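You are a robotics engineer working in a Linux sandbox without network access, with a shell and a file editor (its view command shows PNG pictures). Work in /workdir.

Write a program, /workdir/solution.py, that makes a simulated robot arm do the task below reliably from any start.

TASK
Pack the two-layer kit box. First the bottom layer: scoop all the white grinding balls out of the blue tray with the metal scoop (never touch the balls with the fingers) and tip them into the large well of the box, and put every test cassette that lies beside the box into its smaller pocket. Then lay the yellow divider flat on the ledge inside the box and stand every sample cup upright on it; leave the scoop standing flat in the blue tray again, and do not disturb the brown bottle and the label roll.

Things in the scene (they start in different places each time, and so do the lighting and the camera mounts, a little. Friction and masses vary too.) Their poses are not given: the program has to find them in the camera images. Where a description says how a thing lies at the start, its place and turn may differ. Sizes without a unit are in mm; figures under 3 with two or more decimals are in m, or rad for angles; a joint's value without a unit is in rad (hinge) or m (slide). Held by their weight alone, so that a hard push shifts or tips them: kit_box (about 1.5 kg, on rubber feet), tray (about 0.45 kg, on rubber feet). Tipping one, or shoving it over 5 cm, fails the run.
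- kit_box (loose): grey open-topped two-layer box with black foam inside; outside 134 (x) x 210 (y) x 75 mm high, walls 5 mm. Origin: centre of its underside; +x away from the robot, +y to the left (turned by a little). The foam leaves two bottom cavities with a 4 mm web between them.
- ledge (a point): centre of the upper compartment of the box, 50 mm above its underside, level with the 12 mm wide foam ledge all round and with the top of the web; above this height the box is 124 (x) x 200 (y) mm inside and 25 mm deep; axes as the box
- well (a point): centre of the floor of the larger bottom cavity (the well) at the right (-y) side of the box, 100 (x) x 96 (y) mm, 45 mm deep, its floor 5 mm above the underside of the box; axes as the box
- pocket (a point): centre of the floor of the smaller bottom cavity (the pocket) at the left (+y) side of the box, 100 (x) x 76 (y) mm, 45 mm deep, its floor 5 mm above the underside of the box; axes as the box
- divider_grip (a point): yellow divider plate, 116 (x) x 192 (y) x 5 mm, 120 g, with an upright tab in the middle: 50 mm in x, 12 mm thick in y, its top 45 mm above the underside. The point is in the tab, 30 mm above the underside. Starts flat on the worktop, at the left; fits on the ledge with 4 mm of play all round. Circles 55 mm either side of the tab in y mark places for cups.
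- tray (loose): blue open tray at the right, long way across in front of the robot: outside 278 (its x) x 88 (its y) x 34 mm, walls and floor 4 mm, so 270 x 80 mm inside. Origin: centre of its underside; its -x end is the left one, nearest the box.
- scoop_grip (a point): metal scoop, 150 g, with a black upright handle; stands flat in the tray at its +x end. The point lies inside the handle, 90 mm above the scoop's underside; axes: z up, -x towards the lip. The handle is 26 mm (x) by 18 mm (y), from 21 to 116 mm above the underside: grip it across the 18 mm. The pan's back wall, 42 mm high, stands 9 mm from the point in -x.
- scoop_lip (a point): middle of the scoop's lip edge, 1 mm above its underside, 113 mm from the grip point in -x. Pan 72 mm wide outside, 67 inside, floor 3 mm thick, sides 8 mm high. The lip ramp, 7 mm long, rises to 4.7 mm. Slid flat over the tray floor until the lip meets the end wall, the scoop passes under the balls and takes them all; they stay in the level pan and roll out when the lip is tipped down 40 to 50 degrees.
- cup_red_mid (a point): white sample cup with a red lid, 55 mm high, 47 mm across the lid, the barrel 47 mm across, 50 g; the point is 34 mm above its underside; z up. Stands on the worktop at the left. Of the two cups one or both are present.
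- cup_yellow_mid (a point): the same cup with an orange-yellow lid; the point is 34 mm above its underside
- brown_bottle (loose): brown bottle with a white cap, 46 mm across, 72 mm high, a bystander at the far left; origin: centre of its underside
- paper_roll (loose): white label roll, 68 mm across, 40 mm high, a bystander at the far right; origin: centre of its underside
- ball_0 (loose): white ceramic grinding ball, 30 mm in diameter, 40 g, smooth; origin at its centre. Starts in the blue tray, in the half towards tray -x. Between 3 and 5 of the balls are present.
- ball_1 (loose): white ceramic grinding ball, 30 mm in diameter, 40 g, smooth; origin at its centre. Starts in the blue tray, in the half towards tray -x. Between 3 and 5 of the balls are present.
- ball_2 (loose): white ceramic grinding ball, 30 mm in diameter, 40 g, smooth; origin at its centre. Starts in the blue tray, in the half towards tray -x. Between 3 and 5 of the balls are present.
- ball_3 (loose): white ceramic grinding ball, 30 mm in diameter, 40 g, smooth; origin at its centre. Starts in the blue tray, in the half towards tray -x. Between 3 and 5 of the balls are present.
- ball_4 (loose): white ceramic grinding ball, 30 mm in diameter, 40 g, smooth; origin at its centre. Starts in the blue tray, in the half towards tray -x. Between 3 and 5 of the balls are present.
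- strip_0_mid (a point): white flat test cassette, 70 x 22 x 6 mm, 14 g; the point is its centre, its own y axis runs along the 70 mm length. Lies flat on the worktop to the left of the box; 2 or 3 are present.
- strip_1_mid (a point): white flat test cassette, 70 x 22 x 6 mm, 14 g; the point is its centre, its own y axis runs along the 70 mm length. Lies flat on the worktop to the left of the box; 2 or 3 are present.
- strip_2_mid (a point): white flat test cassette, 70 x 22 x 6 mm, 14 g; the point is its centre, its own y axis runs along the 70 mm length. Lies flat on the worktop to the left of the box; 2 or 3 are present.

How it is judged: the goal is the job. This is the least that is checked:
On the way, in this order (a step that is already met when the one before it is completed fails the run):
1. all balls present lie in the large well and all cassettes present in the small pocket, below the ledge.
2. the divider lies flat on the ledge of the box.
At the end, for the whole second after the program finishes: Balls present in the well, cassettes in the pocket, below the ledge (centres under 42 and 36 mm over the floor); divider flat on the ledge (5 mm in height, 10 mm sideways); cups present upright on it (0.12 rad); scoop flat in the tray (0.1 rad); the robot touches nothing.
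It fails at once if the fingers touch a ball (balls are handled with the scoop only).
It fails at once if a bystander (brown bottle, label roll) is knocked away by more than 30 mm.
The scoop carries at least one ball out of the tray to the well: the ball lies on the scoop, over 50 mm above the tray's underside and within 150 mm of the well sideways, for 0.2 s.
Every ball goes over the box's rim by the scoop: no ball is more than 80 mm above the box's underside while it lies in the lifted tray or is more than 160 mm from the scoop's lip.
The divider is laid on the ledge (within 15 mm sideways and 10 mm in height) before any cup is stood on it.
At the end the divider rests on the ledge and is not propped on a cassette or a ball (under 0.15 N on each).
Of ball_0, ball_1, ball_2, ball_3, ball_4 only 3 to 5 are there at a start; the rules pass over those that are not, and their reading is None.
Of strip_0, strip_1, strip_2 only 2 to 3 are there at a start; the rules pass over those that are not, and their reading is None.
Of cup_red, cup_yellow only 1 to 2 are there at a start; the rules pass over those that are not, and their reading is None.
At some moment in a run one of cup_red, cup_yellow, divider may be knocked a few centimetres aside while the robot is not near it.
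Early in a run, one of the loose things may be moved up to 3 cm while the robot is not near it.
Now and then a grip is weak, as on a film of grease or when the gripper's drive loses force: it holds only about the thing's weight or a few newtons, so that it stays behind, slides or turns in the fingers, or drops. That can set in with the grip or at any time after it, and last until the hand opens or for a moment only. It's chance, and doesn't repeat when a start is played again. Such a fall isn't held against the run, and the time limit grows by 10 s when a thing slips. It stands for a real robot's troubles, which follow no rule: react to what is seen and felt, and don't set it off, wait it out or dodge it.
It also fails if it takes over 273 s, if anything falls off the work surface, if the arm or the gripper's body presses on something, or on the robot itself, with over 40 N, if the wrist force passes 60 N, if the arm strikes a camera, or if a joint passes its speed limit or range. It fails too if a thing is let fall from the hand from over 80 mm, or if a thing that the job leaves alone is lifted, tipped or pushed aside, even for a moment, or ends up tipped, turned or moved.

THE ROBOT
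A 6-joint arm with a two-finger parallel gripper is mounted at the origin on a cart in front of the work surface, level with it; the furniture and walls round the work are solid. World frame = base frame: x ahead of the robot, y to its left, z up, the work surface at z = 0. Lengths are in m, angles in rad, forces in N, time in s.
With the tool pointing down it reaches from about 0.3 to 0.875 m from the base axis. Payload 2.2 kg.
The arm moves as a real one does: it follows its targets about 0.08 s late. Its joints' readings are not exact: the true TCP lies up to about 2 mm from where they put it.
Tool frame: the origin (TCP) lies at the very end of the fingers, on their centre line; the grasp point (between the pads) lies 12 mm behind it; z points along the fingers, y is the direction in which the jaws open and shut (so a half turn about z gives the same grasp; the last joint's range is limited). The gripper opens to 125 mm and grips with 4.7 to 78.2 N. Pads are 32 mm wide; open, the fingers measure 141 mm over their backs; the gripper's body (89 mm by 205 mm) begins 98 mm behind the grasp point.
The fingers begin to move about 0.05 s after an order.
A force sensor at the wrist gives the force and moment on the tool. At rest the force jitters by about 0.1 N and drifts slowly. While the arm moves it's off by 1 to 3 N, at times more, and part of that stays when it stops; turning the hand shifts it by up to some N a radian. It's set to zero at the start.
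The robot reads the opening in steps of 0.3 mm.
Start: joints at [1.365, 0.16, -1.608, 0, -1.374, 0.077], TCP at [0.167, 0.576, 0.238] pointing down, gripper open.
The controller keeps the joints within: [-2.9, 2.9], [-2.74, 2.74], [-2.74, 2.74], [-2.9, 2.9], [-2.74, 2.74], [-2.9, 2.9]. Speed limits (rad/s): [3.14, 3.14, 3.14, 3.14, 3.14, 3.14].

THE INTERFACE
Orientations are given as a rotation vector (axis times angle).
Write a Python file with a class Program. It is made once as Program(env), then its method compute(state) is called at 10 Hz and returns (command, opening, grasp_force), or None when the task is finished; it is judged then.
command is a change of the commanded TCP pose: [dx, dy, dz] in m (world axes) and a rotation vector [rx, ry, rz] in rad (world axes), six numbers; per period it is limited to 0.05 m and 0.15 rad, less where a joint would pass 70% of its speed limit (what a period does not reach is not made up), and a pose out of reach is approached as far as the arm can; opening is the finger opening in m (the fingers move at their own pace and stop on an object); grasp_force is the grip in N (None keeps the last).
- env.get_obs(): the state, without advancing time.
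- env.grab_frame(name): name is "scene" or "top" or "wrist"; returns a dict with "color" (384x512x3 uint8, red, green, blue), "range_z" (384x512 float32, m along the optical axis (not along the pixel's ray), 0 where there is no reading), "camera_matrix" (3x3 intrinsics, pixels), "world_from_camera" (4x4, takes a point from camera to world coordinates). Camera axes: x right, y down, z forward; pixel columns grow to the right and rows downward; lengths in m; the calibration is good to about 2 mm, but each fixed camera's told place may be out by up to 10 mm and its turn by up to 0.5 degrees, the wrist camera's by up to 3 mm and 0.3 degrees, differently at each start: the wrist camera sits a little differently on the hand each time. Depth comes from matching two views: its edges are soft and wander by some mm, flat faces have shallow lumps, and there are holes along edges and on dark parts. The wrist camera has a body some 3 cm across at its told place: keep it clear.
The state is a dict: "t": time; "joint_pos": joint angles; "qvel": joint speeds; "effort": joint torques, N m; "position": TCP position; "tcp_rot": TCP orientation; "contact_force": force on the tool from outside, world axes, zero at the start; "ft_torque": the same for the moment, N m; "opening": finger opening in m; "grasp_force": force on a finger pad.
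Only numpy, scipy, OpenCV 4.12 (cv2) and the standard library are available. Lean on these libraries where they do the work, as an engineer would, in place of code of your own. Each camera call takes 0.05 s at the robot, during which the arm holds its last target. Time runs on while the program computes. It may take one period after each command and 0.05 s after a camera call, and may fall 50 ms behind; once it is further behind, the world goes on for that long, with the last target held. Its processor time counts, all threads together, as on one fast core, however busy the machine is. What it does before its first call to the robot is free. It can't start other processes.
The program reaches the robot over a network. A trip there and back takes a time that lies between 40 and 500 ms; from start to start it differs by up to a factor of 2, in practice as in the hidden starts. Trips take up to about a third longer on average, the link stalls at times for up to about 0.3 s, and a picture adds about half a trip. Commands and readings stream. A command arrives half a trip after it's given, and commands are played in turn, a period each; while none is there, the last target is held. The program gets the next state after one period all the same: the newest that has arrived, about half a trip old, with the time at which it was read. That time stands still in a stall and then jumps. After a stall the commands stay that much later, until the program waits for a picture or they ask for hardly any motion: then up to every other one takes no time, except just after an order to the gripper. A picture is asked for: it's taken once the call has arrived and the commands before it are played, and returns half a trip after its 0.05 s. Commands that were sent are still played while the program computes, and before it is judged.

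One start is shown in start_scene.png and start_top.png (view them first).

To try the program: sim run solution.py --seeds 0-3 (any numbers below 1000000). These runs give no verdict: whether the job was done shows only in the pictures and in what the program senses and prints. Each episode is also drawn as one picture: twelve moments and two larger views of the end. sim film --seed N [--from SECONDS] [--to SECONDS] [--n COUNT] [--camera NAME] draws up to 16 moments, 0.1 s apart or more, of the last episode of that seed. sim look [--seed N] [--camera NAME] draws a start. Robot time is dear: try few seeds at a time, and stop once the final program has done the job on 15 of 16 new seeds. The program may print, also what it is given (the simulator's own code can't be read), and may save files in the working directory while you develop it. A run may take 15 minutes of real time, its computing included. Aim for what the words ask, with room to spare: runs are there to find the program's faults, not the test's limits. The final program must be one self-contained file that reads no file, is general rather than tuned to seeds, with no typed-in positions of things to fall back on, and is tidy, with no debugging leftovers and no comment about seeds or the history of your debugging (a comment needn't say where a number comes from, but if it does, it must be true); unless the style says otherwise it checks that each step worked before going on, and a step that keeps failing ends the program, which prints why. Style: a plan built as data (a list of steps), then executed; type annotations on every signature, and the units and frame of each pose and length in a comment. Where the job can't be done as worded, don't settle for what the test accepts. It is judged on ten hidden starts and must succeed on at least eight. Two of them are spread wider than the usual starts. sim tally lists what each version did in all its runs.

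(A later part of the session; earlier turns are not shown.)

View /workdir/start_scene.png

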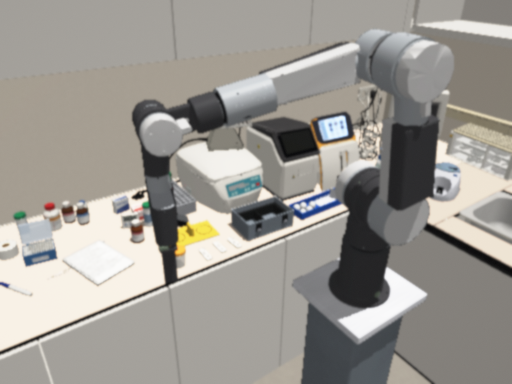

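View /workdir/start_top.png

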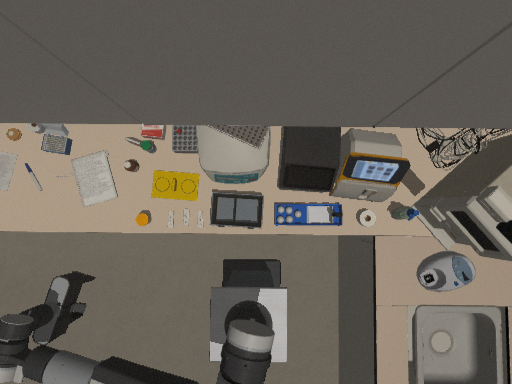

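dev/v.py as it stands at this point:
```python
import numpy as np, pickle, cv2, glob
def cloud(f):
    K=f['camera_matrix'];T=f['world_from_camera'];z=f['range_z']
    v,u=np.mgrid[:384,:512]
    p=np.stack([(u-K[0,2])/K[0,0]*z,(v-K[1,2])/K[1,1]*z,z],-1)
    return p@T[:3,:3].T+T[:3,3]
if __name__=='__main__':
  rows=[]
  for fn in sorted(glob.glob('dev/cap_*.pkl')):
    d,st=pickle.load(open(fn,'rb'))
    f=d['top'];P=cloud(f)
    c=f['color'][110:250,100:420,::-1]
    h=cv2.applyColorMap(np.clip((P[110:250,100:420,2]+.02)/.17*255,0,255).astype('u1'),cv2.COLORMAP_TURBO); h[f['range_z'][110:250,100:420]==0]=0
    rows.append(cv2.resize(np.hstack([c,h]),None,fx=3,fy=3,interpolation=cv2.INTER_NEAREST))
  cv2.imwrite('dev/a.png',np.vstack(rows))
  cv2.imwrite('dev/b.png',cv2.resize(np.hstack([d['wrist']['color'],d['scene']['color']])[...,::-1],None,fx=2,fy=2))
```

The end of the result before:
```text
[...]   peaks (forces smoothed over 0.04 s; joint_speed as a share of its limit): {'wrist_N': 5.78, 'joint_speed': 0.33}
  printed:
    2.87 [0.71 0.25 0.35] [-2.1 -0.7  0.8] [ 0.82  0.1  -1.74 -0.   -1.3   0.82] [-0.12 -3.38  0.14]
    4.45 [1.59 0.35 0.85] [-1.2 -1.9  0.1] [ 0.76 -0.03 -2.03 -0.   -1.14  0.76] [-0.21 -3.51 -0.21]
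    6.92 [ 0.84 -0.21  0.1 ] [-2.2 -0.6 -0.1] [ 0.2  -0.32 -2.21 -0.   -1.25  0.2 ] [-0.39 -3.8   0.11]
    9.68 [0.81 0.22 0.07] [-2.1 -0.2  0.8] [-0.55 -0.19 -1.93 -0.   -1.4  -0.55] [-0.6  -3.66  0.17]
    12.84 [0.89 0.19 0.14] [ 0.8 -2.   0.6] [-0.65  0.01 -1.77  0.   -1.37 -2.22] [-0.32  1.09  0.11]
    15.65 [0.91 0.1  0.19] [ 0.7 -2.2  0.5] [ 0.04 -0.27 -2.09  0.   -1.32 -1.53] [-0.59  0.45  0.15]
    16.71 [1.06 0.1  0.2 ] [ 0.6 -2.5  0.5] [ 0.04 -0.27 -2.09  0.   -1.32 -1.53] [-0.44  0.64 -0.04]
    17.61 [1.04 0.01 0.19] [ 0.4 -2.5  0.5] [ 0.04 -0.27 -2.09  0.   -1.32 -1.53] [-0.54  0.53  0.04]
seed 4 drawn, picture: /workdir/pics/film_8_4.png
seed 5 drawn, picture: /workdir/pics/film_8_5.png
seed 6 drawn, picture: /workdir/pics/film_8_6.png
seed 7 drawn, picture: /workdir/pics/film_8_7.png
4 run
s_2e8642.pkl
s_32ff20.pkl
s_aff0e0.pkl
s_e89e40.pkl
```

```bash
cd /workdir; cat > dev/v3.py <<'E'
from v import *
import sys
fr,log=pickle.load(open(sys.argv[1],'rb'))
T=[]
for k,f,st in fr:
    if k!='wrist':continue
    P=cloud(f)
    h=cv2.applyColorMap(np.clip((P[...,2]+.01)/.11*255,0,255).astype('u1'),cv2.COLORMAP_TURBO); h[f['range_z']==0]=0
    T.append(np.hstack([f['color'][...,::-1],h]))
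cv2.imwrite(sys.argv[2],np.vstack([np.hstack(T[i:i+2]) for i in range(0,8,2)]))
E
python3 dev/v3.py dev/d/s_2e8642.pkl dev/a.png;python3 dev/v3.py dev/d/s_32ff20.pkl dev/b.png
```

View /workdir/dev/a.png

View /workdir/dev/b.png

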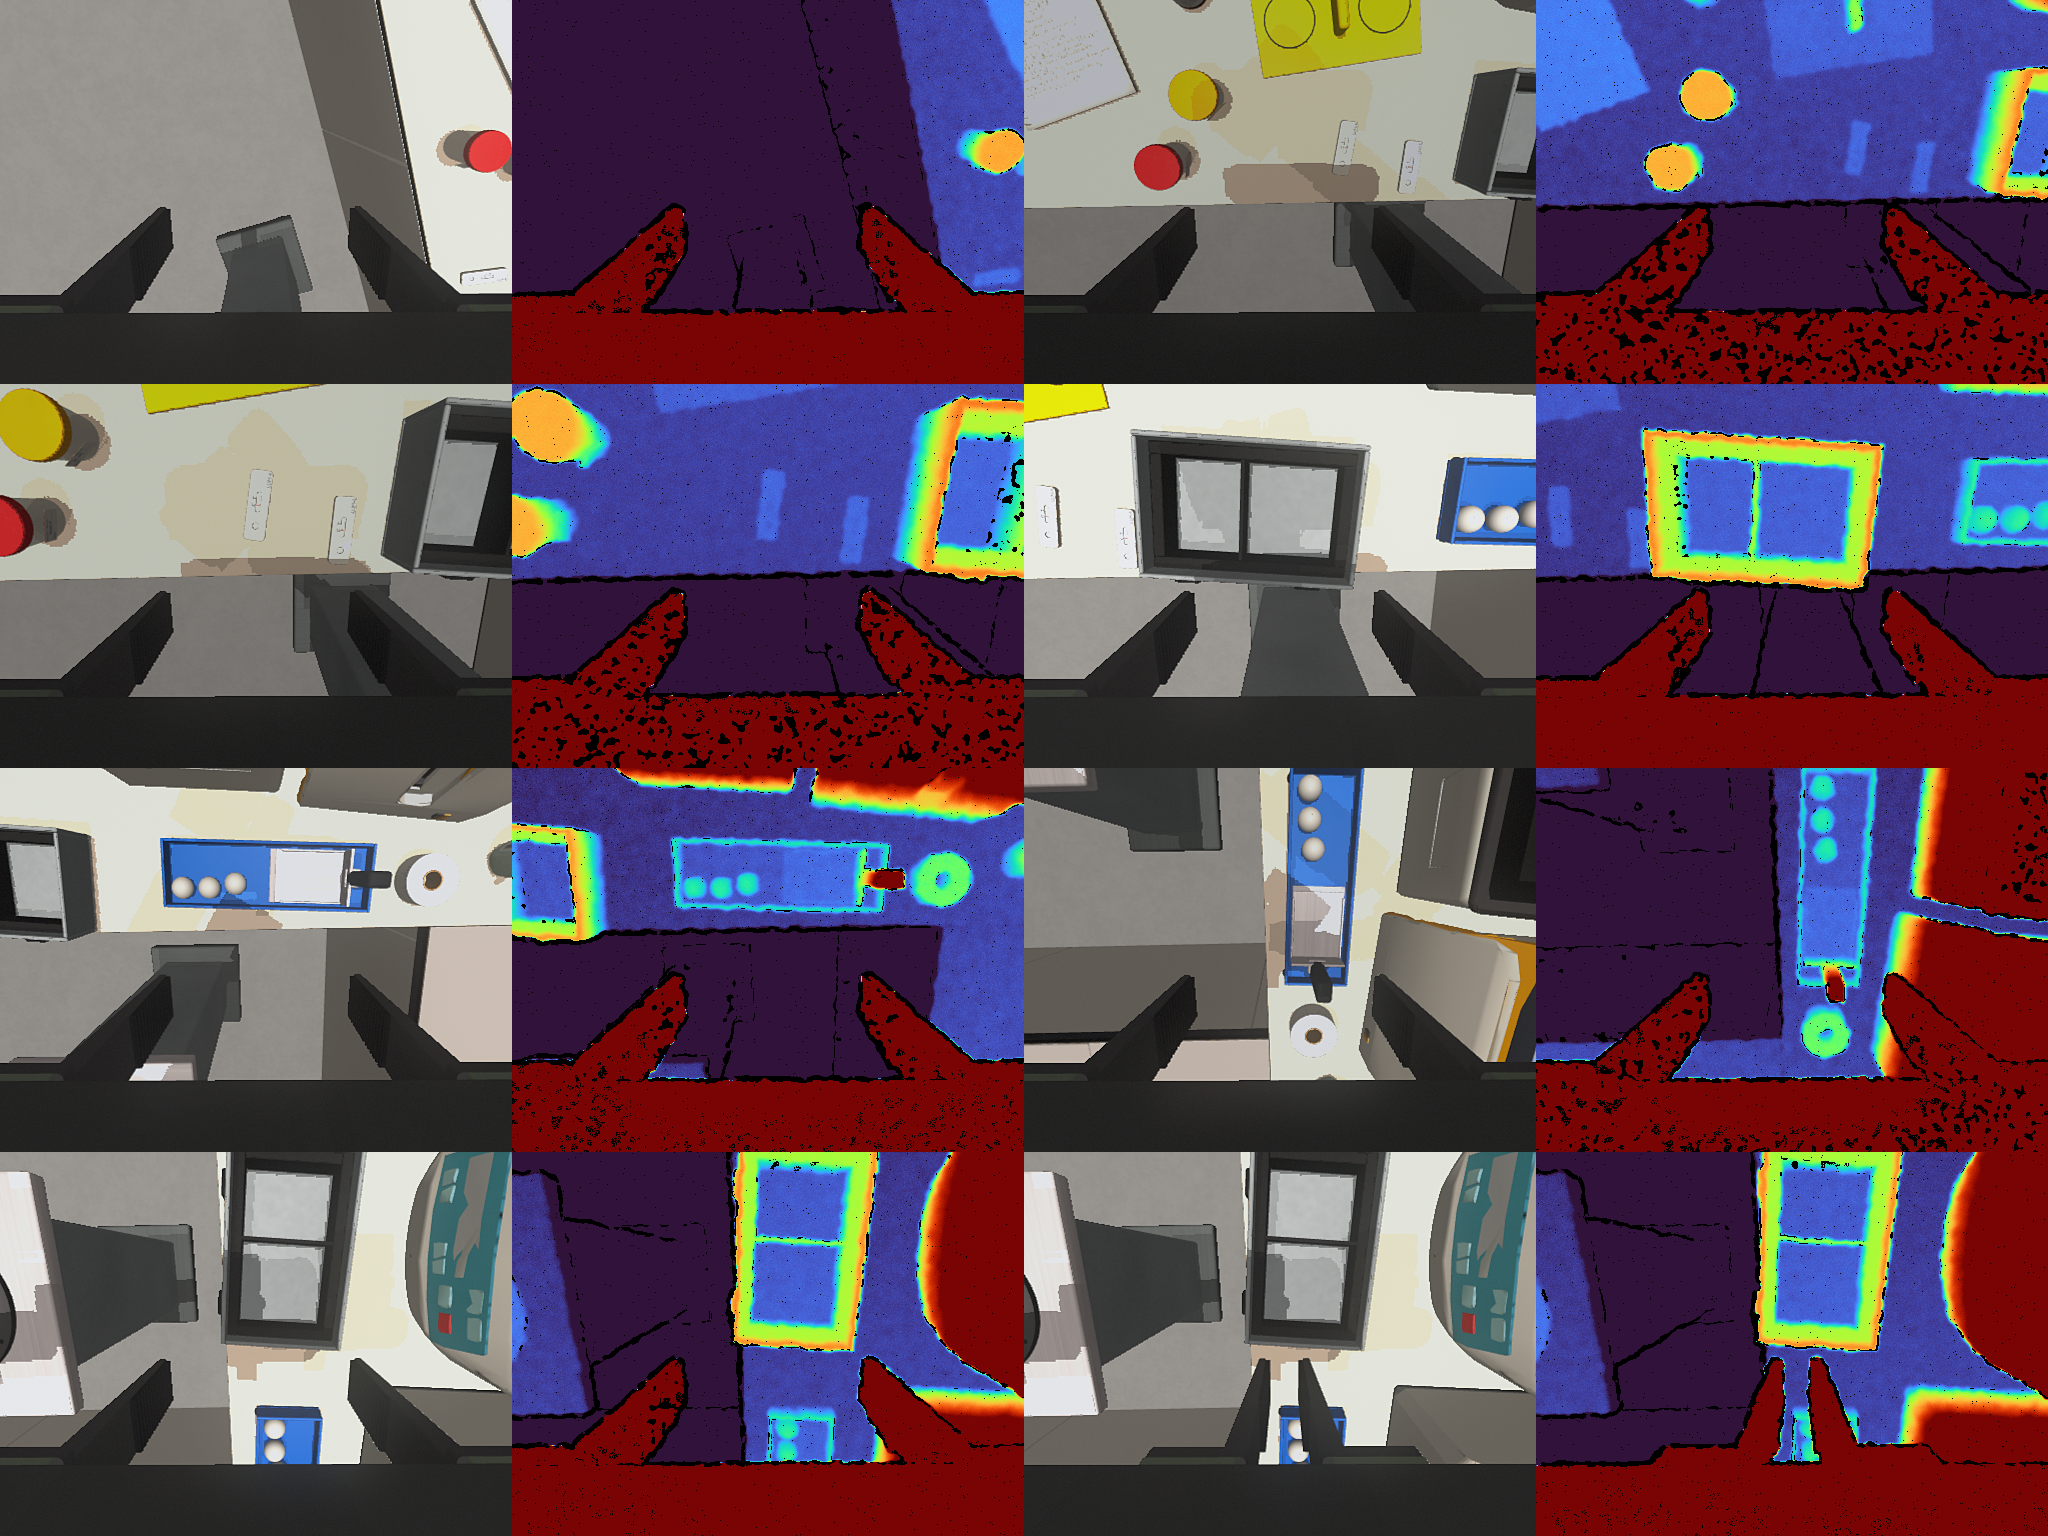

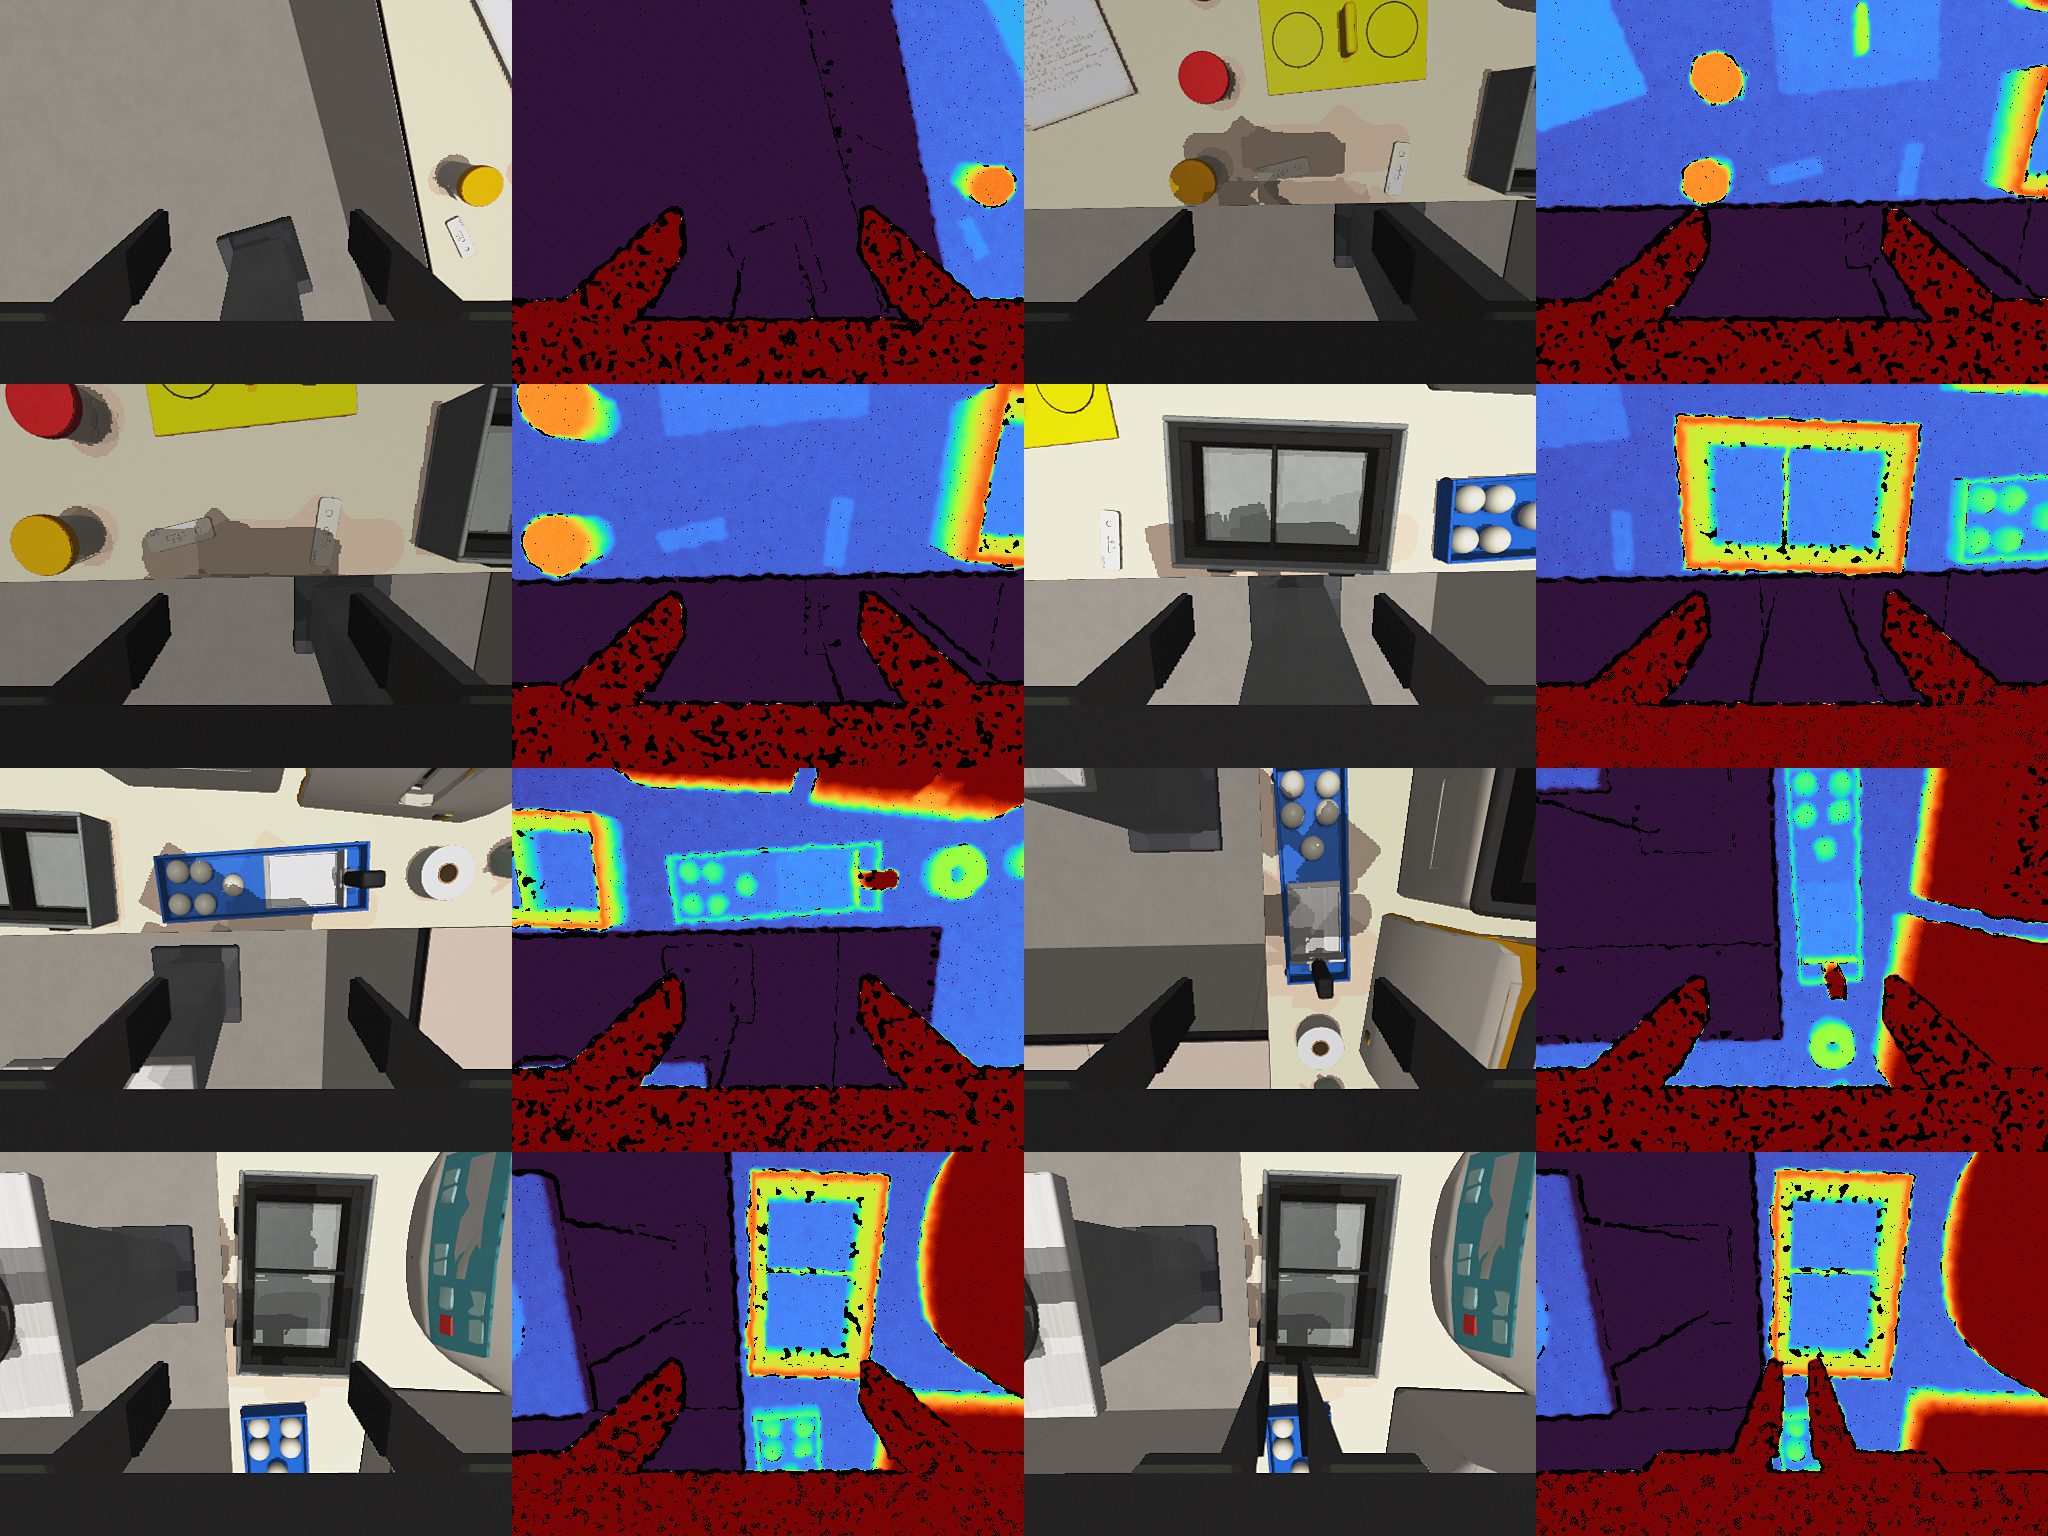

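```bash
cd /workdir; cat > dev/v4.py <<'E'
from v import *
from scipy.spatial.transform import Rotation as R
import matplotlib; matplotlib.use('Agg'); import matplotlib.pyplot as plt
np.set_printoptions(precision=2,suppress=True,linewidth=250)
fig,ax=plt.subplots(3,3,figsize=(20,16));ax=ax.ravel()
for n,fn in enumerate(sorted(glob.glob('dev/d/s_*.pkl'))):
  fr,log=pickle.load(open(fn,'rb')); print(fn)
  A=[]
  for i,(k,f,st) in enumerate(fr):
    if k!='wrist':continue
    P=cloud(f)[f['range_z']>0]
    Q=P[(abs(P[:,2])<.012)&(P[:,0]>.39)]
    M=np.c_[Q[:,:2]-Q[:,:2].mean(0),np.ones(len(Q))];c=np.array([0,0,np.median(Q[:,2])])
    for t in (.003,.002,.0015,.0015):
        m=abs(M@c-Q[:,2])<t; c=np.linalg.lstsq(M[m],Q[m,2],rcond=None)[0]
    T=np.eye(4);T[:3,:3]=R.from_rotvec(st['tcp_rot']).as_matrix();T[:3,3]=st['position']
    print(i,c*1e3,np.std(M[m]@c-Q[m,2])*1e3,f['world_from_camera'][2,3].round(3),(np.linalg.inv(T)@f['world_from_camera'])[:3,3]*1e3)
    G=(P-T[:3,3])@T[:3,:3]; G=G[G[:,2]<.02]
    if n==0 and i in(1,8):
        ax[0].plot(G[::3,1],G[::3,2],',');ax[1].plot(G[::3,0],G[::3,2],',')
    A.append(P[(P-T[:3,3])@T[:3,2]>.01] )
  A=np.vstack(A+[cloud(fr[0][1]).reshape(-1,3)])
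  for j,(a,b) in enumerate([(-.46,-.40),(-.40,-.34),(-.34,-.28),(-.28,-.12),(-.05,.1),(.12,.2)]):
    q=A[(A[:,1]>a)&(A[:,1]<b)&(A[:,0]>.36)&(A[:,0]<.7)&(A[:,2]>-.02)&(A[:,2]<.4)]
    ax[2+j].plot(q[:,0],q[:,2],'.',ms=1);ax[2+j].set_title(str((a,b)))
  q=A[(A[:,2]>.1)&(A[:,2]<.4)&(A[:,0]>.4)&(A[:,0]<.8)&(abs(A[:,1])<.7)]
  ax[8].scatter(-q[:,1],q[:,0],c=q[:,2],s=1)
for a in ax:a.grid();a.set_aspect('equal')
plt.tight_layout();plt.savefig('dev/a.png')
E
python3 dev/v4.py
```

View /workdir/dev/a.png

```text
Traceback (most recent call last):
  File "/workdir/dev/v4.py", line 3, in <module>
    import matplotlib; matplotlib.use('Agg'); import matplotlib.pyplot as plt
    ^^^^^^^^^^^^^^^^^
ModuleNotFoundError: No module named 'matplotlib'
```

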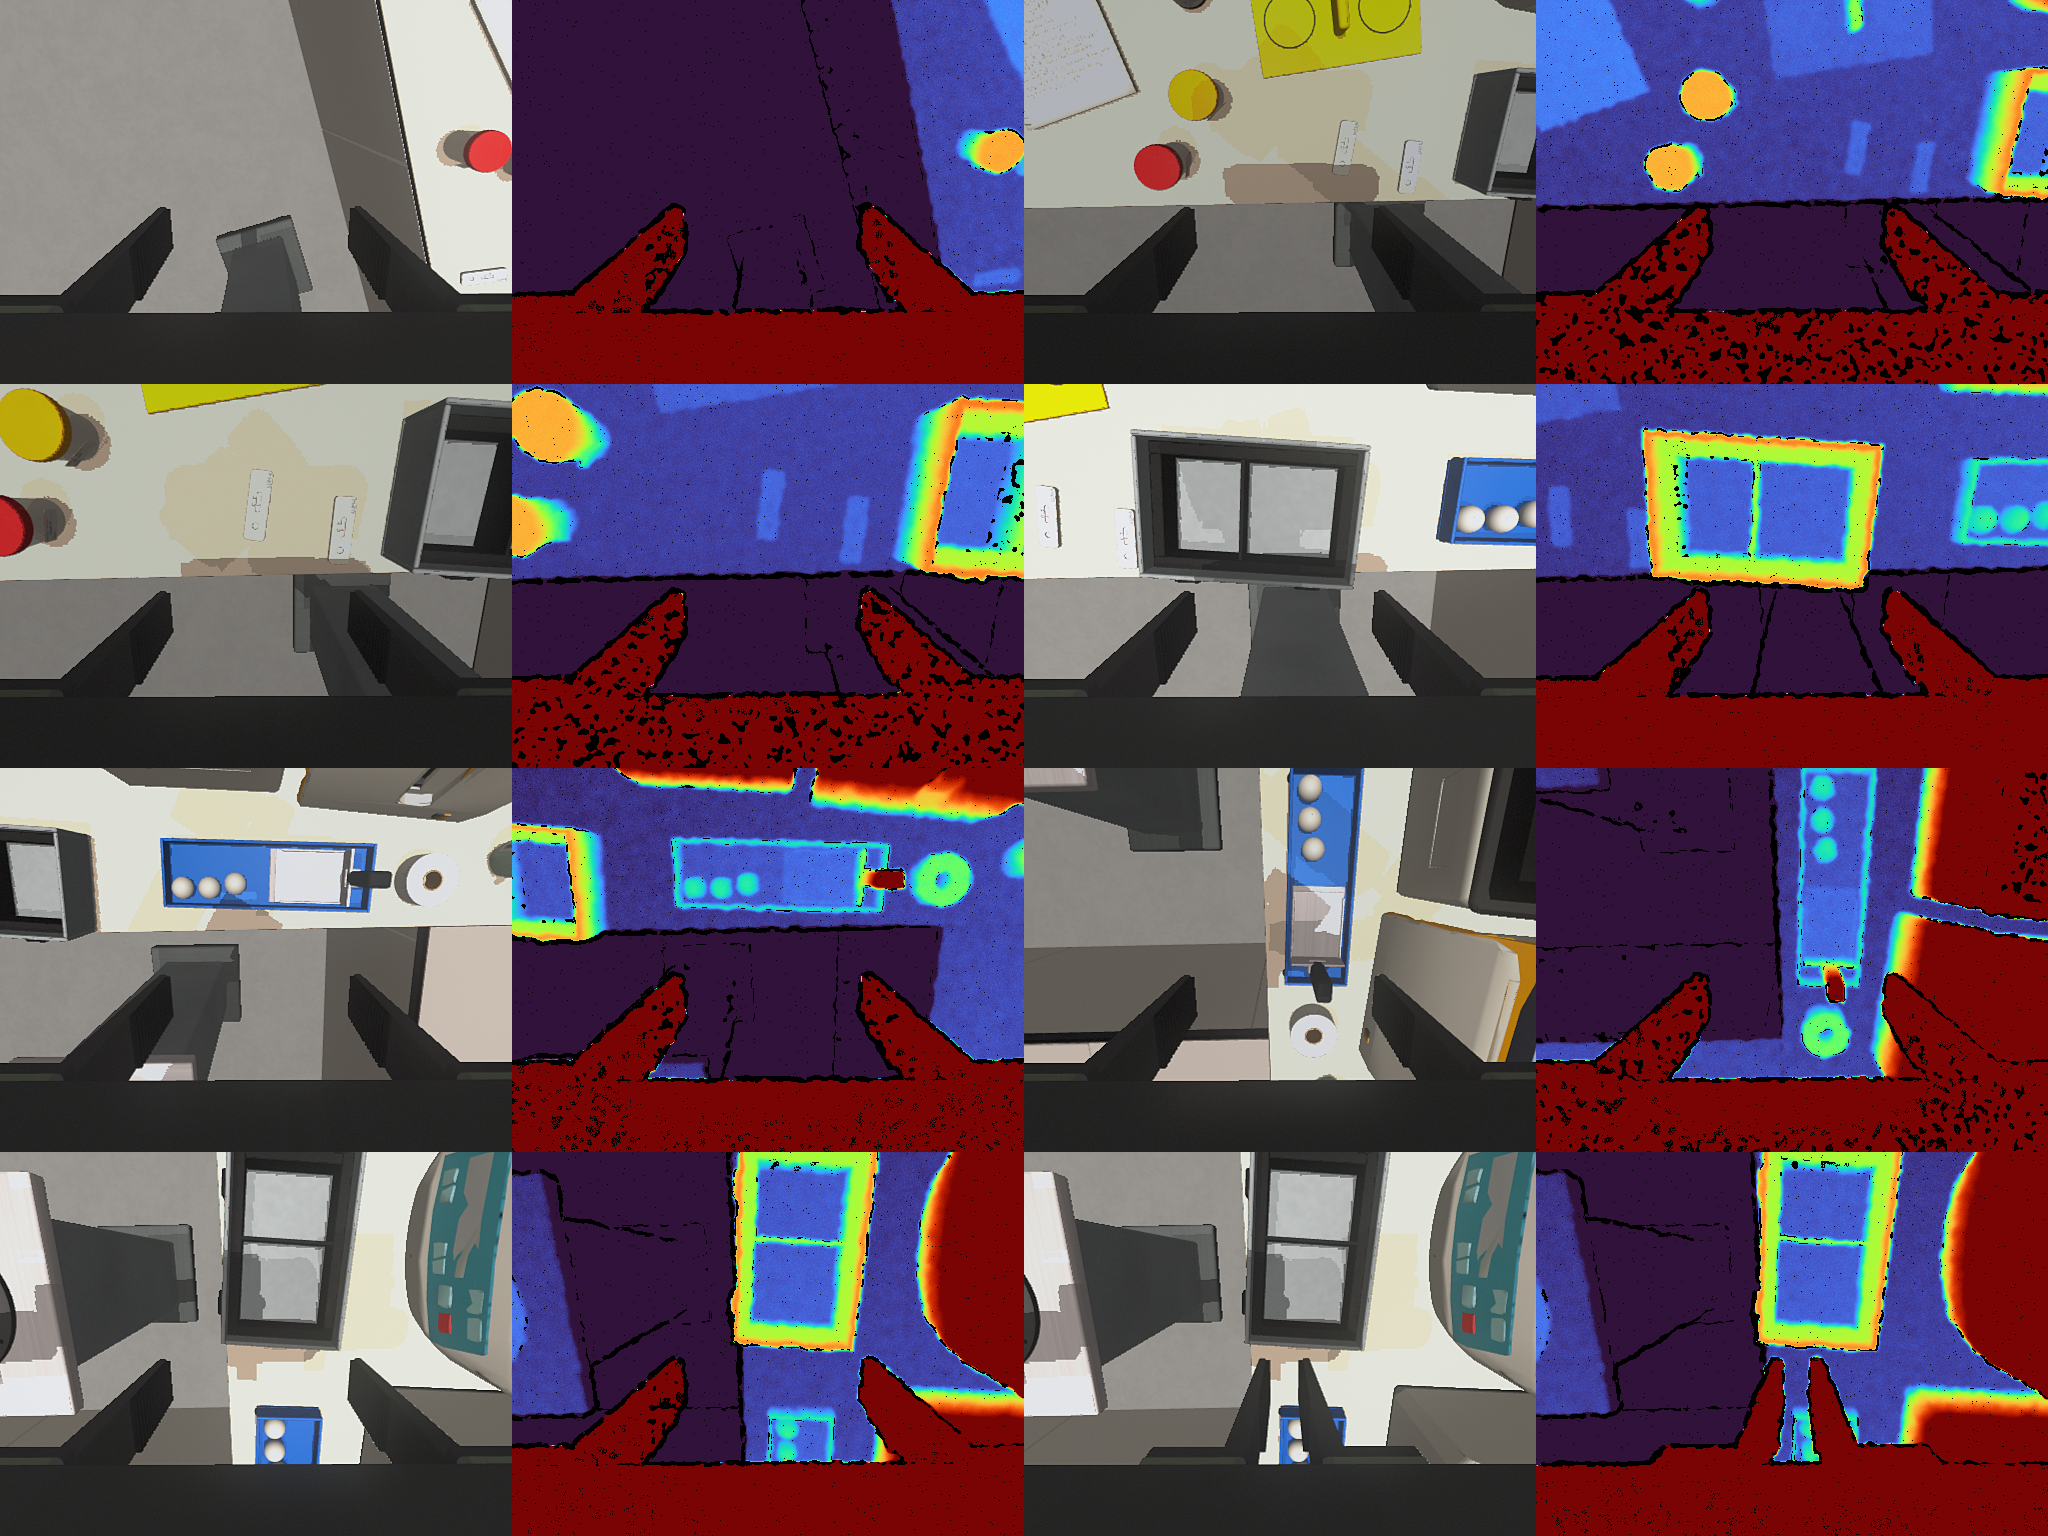

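```bash
cd /workdir; cat >> dev/v.py <<'E'
class Plot:
    def __init__(s,x0,x1,y0,y1,title='',n=640,g=.02):
        s.k=n/max(x1-x0,y1-y0);s.x0=x0;s.y1=y1;s.n=n;s.I=np.full((n,n,3),255,'u1')
        for x in np.arange(np.ceil(x0/g)*g,x1,g):
            u=int((x-x0)*s.k);s.I[:,u]=220;cv2.putText(s.I,'%d'%round(x*100),(u,n-4),0,.35,(0,0,0))
        for y in np.arange(np.ceil(y0/g)*g,y1,g):
            u=min(n-1,int((y1-y)*s.k));s.I[u]=220;cv2.putText(s.I,'%d'%round(y*100),(2,u),0,.35,(0,0,0))
        cv2.putText(s.I,title,(40,20),0,.6,(0,0,0))
    def dots(s,x,y,c=(200,0,0)):
        u=((x-s.x0)*s.k).astype(int);v=((s.y1-y)*s.k).astype(int);m=(u>=0)&(v>=0)&(u<s.n)&(v<s.n);s.I[v[m],u[m]]=c
E
python3 - <<'E'
s=open('dev/v4.py').read()
s=s.replace("import matplotlib; matplotlib.use('Agg'); import matplotlib.pyplot as plt","B=[(-.46,-.40),(-.40,-.34),(-.34,-.28),(-.28,-.12),(-.05,.1),(.12,.2)]")
s=s.replace("fig,ax=plt.subplots(3,3,figsize=(20,16));ax=ax.ravel()","ax=[Plot(-.11,.11,-.2,.02,'yz'),Plot(-.11,.11,-.2,.02,'xz')]+[Plot(.36,.72,-.02,.34,str(b)) for b in B]+[Plot(-.5,.6,0,1.1,g=.1)]")
s=s.replace("ax[0].plot(G[::3,1],G[::3,2],',');ax[1].plot(G[::3,0],G[::3,2],',')","ax[0].dots(G[:,1],G[:,2]);ax[1].dots(G[:,0],G[:,2])")
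s=s.replace("ax[2+j].plot(q[:,0],q[:,2],'.',ms=1);ax[2+j].set_title(str((a,b)))","ax[2+j].dots(q[:,0],q[:,2],[(200,0,0),(0,150,0),(0,0,200),(0,0,0)][n])")
s=s.replace("ax[8].scatter(-q[:,1],q[:,0],c=q[:,2],s=1)","ax[8].dots(-q[:,1],q[:,0])")
s=s[:s.index("for a in ax")]+"cv2.imwrite('dev/a.png',np.vstack([np.hstack([a.I for a in ax[i:i+3]]) for i in (0,3,6)]))"
open('dev/v4.py','w').write(s)
E
python3 dev/v4.py
```

View /workdir/dev/a.png

```text
dev/d/s_2e8642.pkl
1 [ 6.05 -1.13 -1.97] 0.7285450907967355 0.443 [  84.43    0.71 -205.02]
2 [ 4.05 -2.12 -2.98] 0.7120907645979986 0.405 [  84.44    0.69 -204.92]
3 [ 3.06 -2.26 -2.69] 0.678948364809429 0.326 [  84.4     0.71 -204.74]
4 [ 0.77 -4.85 -3.01] 0.6979255920732717 0.365 [  84.5     0.66 -205.04]
5 [-3.67 -5.55 -4.02] 0.7367077560313793 0.455 [  84.42    0.66 -204.94]
6 [-7.09 -2.41 -3.14] 0.7896873368479888 0.445 [  84.42    0.65 -205.14]
7 [-0.45 -5.26 -3.07] 0.6905036220285093 0.405 [  84.44    0.68 -204.97]
8 [-6.62 -4.13 -2.7 ] 0.7451734925669643 0.405 [  84.42    0.69 -204.99]
dev/d/s_32ff20.pkl
1 [ 5.96 -2.94  4.95] 0.723217997879594 0.443 [  84.43    0.7  -205.03]
2 [ 2.49 -4.25  2.98] 0.7116019126440268 0.405 [  84.38    0.63 -204.81]
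3 [ 1.32 -4.39  2.64] 0.6787347310484758 0.326 [  84.42    0.7  -204.87]
4 [-0.2  -6.74  2.46] 0.6984160077733251 0.365 [  84.46    0.68 -204.98]
5 [-12.56  -5.7    2.64] 0.7296877182343987 0.455 [  84.41    0.67 -204.97]
6 [-1.78 -7.67  2.81] 0.719134370522981 0.445 [  84.37    0.69 -204.99]
7 [-8.98 -4.5   4.05] 0.797757173090511 0.405 [  84.43    0.68 -204.96]
8 [-16.85  -5.56   4.31] 0.8228215659128518 0.405 [  84.43    0.68 -204.97]
dev/d/s_aff0e0.pkl
1 [ 5.4  -0.11  3.84] 0.728587245776922 0.443 [  84.44    0.68 -205.  ]
2 [ 3.91 -1.7   2.88] 0.7112612886712021 0.405 [  84.48    0.73 -205.03]
3 [ 3.8  -1.7   2.88] 0.6796388383716456 0.326 [  84.45    0.67 -205.  ]
4 [ 1.38 -4.15  2.58] 0.6999927880837039 0.365 [  84.46    0.64 -205.01]
5 [-2.9  -4.03  2.43] 0.7130073781343872 0.455 [  84.4     0.71 -204.97]
6 [-2.38 -6.84  2.27] 0.7250957351115587 0.445 [  84.43    0.65 -205.23]
7 [ 0.98 -7.81  2.51] 0.7138246244655928 0.405 [  84.37    0.68 -204.93]
8 [ 0.98 -7.63  2.42] 0.7078072822008659 0.405 [  84.41    0.68 -204.97]
dev/d/s_e89e40.pkl
1 [7.16 0.13 0.95] 0.7272997649333522 0.443 [  84.44    0.74 -205.03]
2 [ 5.8  -3.63 -0.6 ] 0.7143148701344508 0.405 [  84.43    0.66 -204.87]
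3 [ 5.52 -3.99 -0.55] 0.6797382499587261 0.326 [  84.47    0.65 -205.09]
4 [ 2.   -5.62 -0.66] 0.6945896548245871 0.365 [  84.47    0.66 -205.  ]
5 [-3.14 -6.3  -1.16] 0.7178939945574776 0.455 [  84.42    0.68 -204.97]
6 [-1.01 -5.15 -1.21] 0.7303837015249226 0.445 [  84.45    0.66 -205.16]
7 [ 1.66 -4.27 -0.66] 0.7023992452777047 0.405 [  84.41    0.69 -204.98]
8 [-2.57 -3.89 -0.44] 0.7048520749850389 0.405 [  84.41    0.69 -204.99]
```

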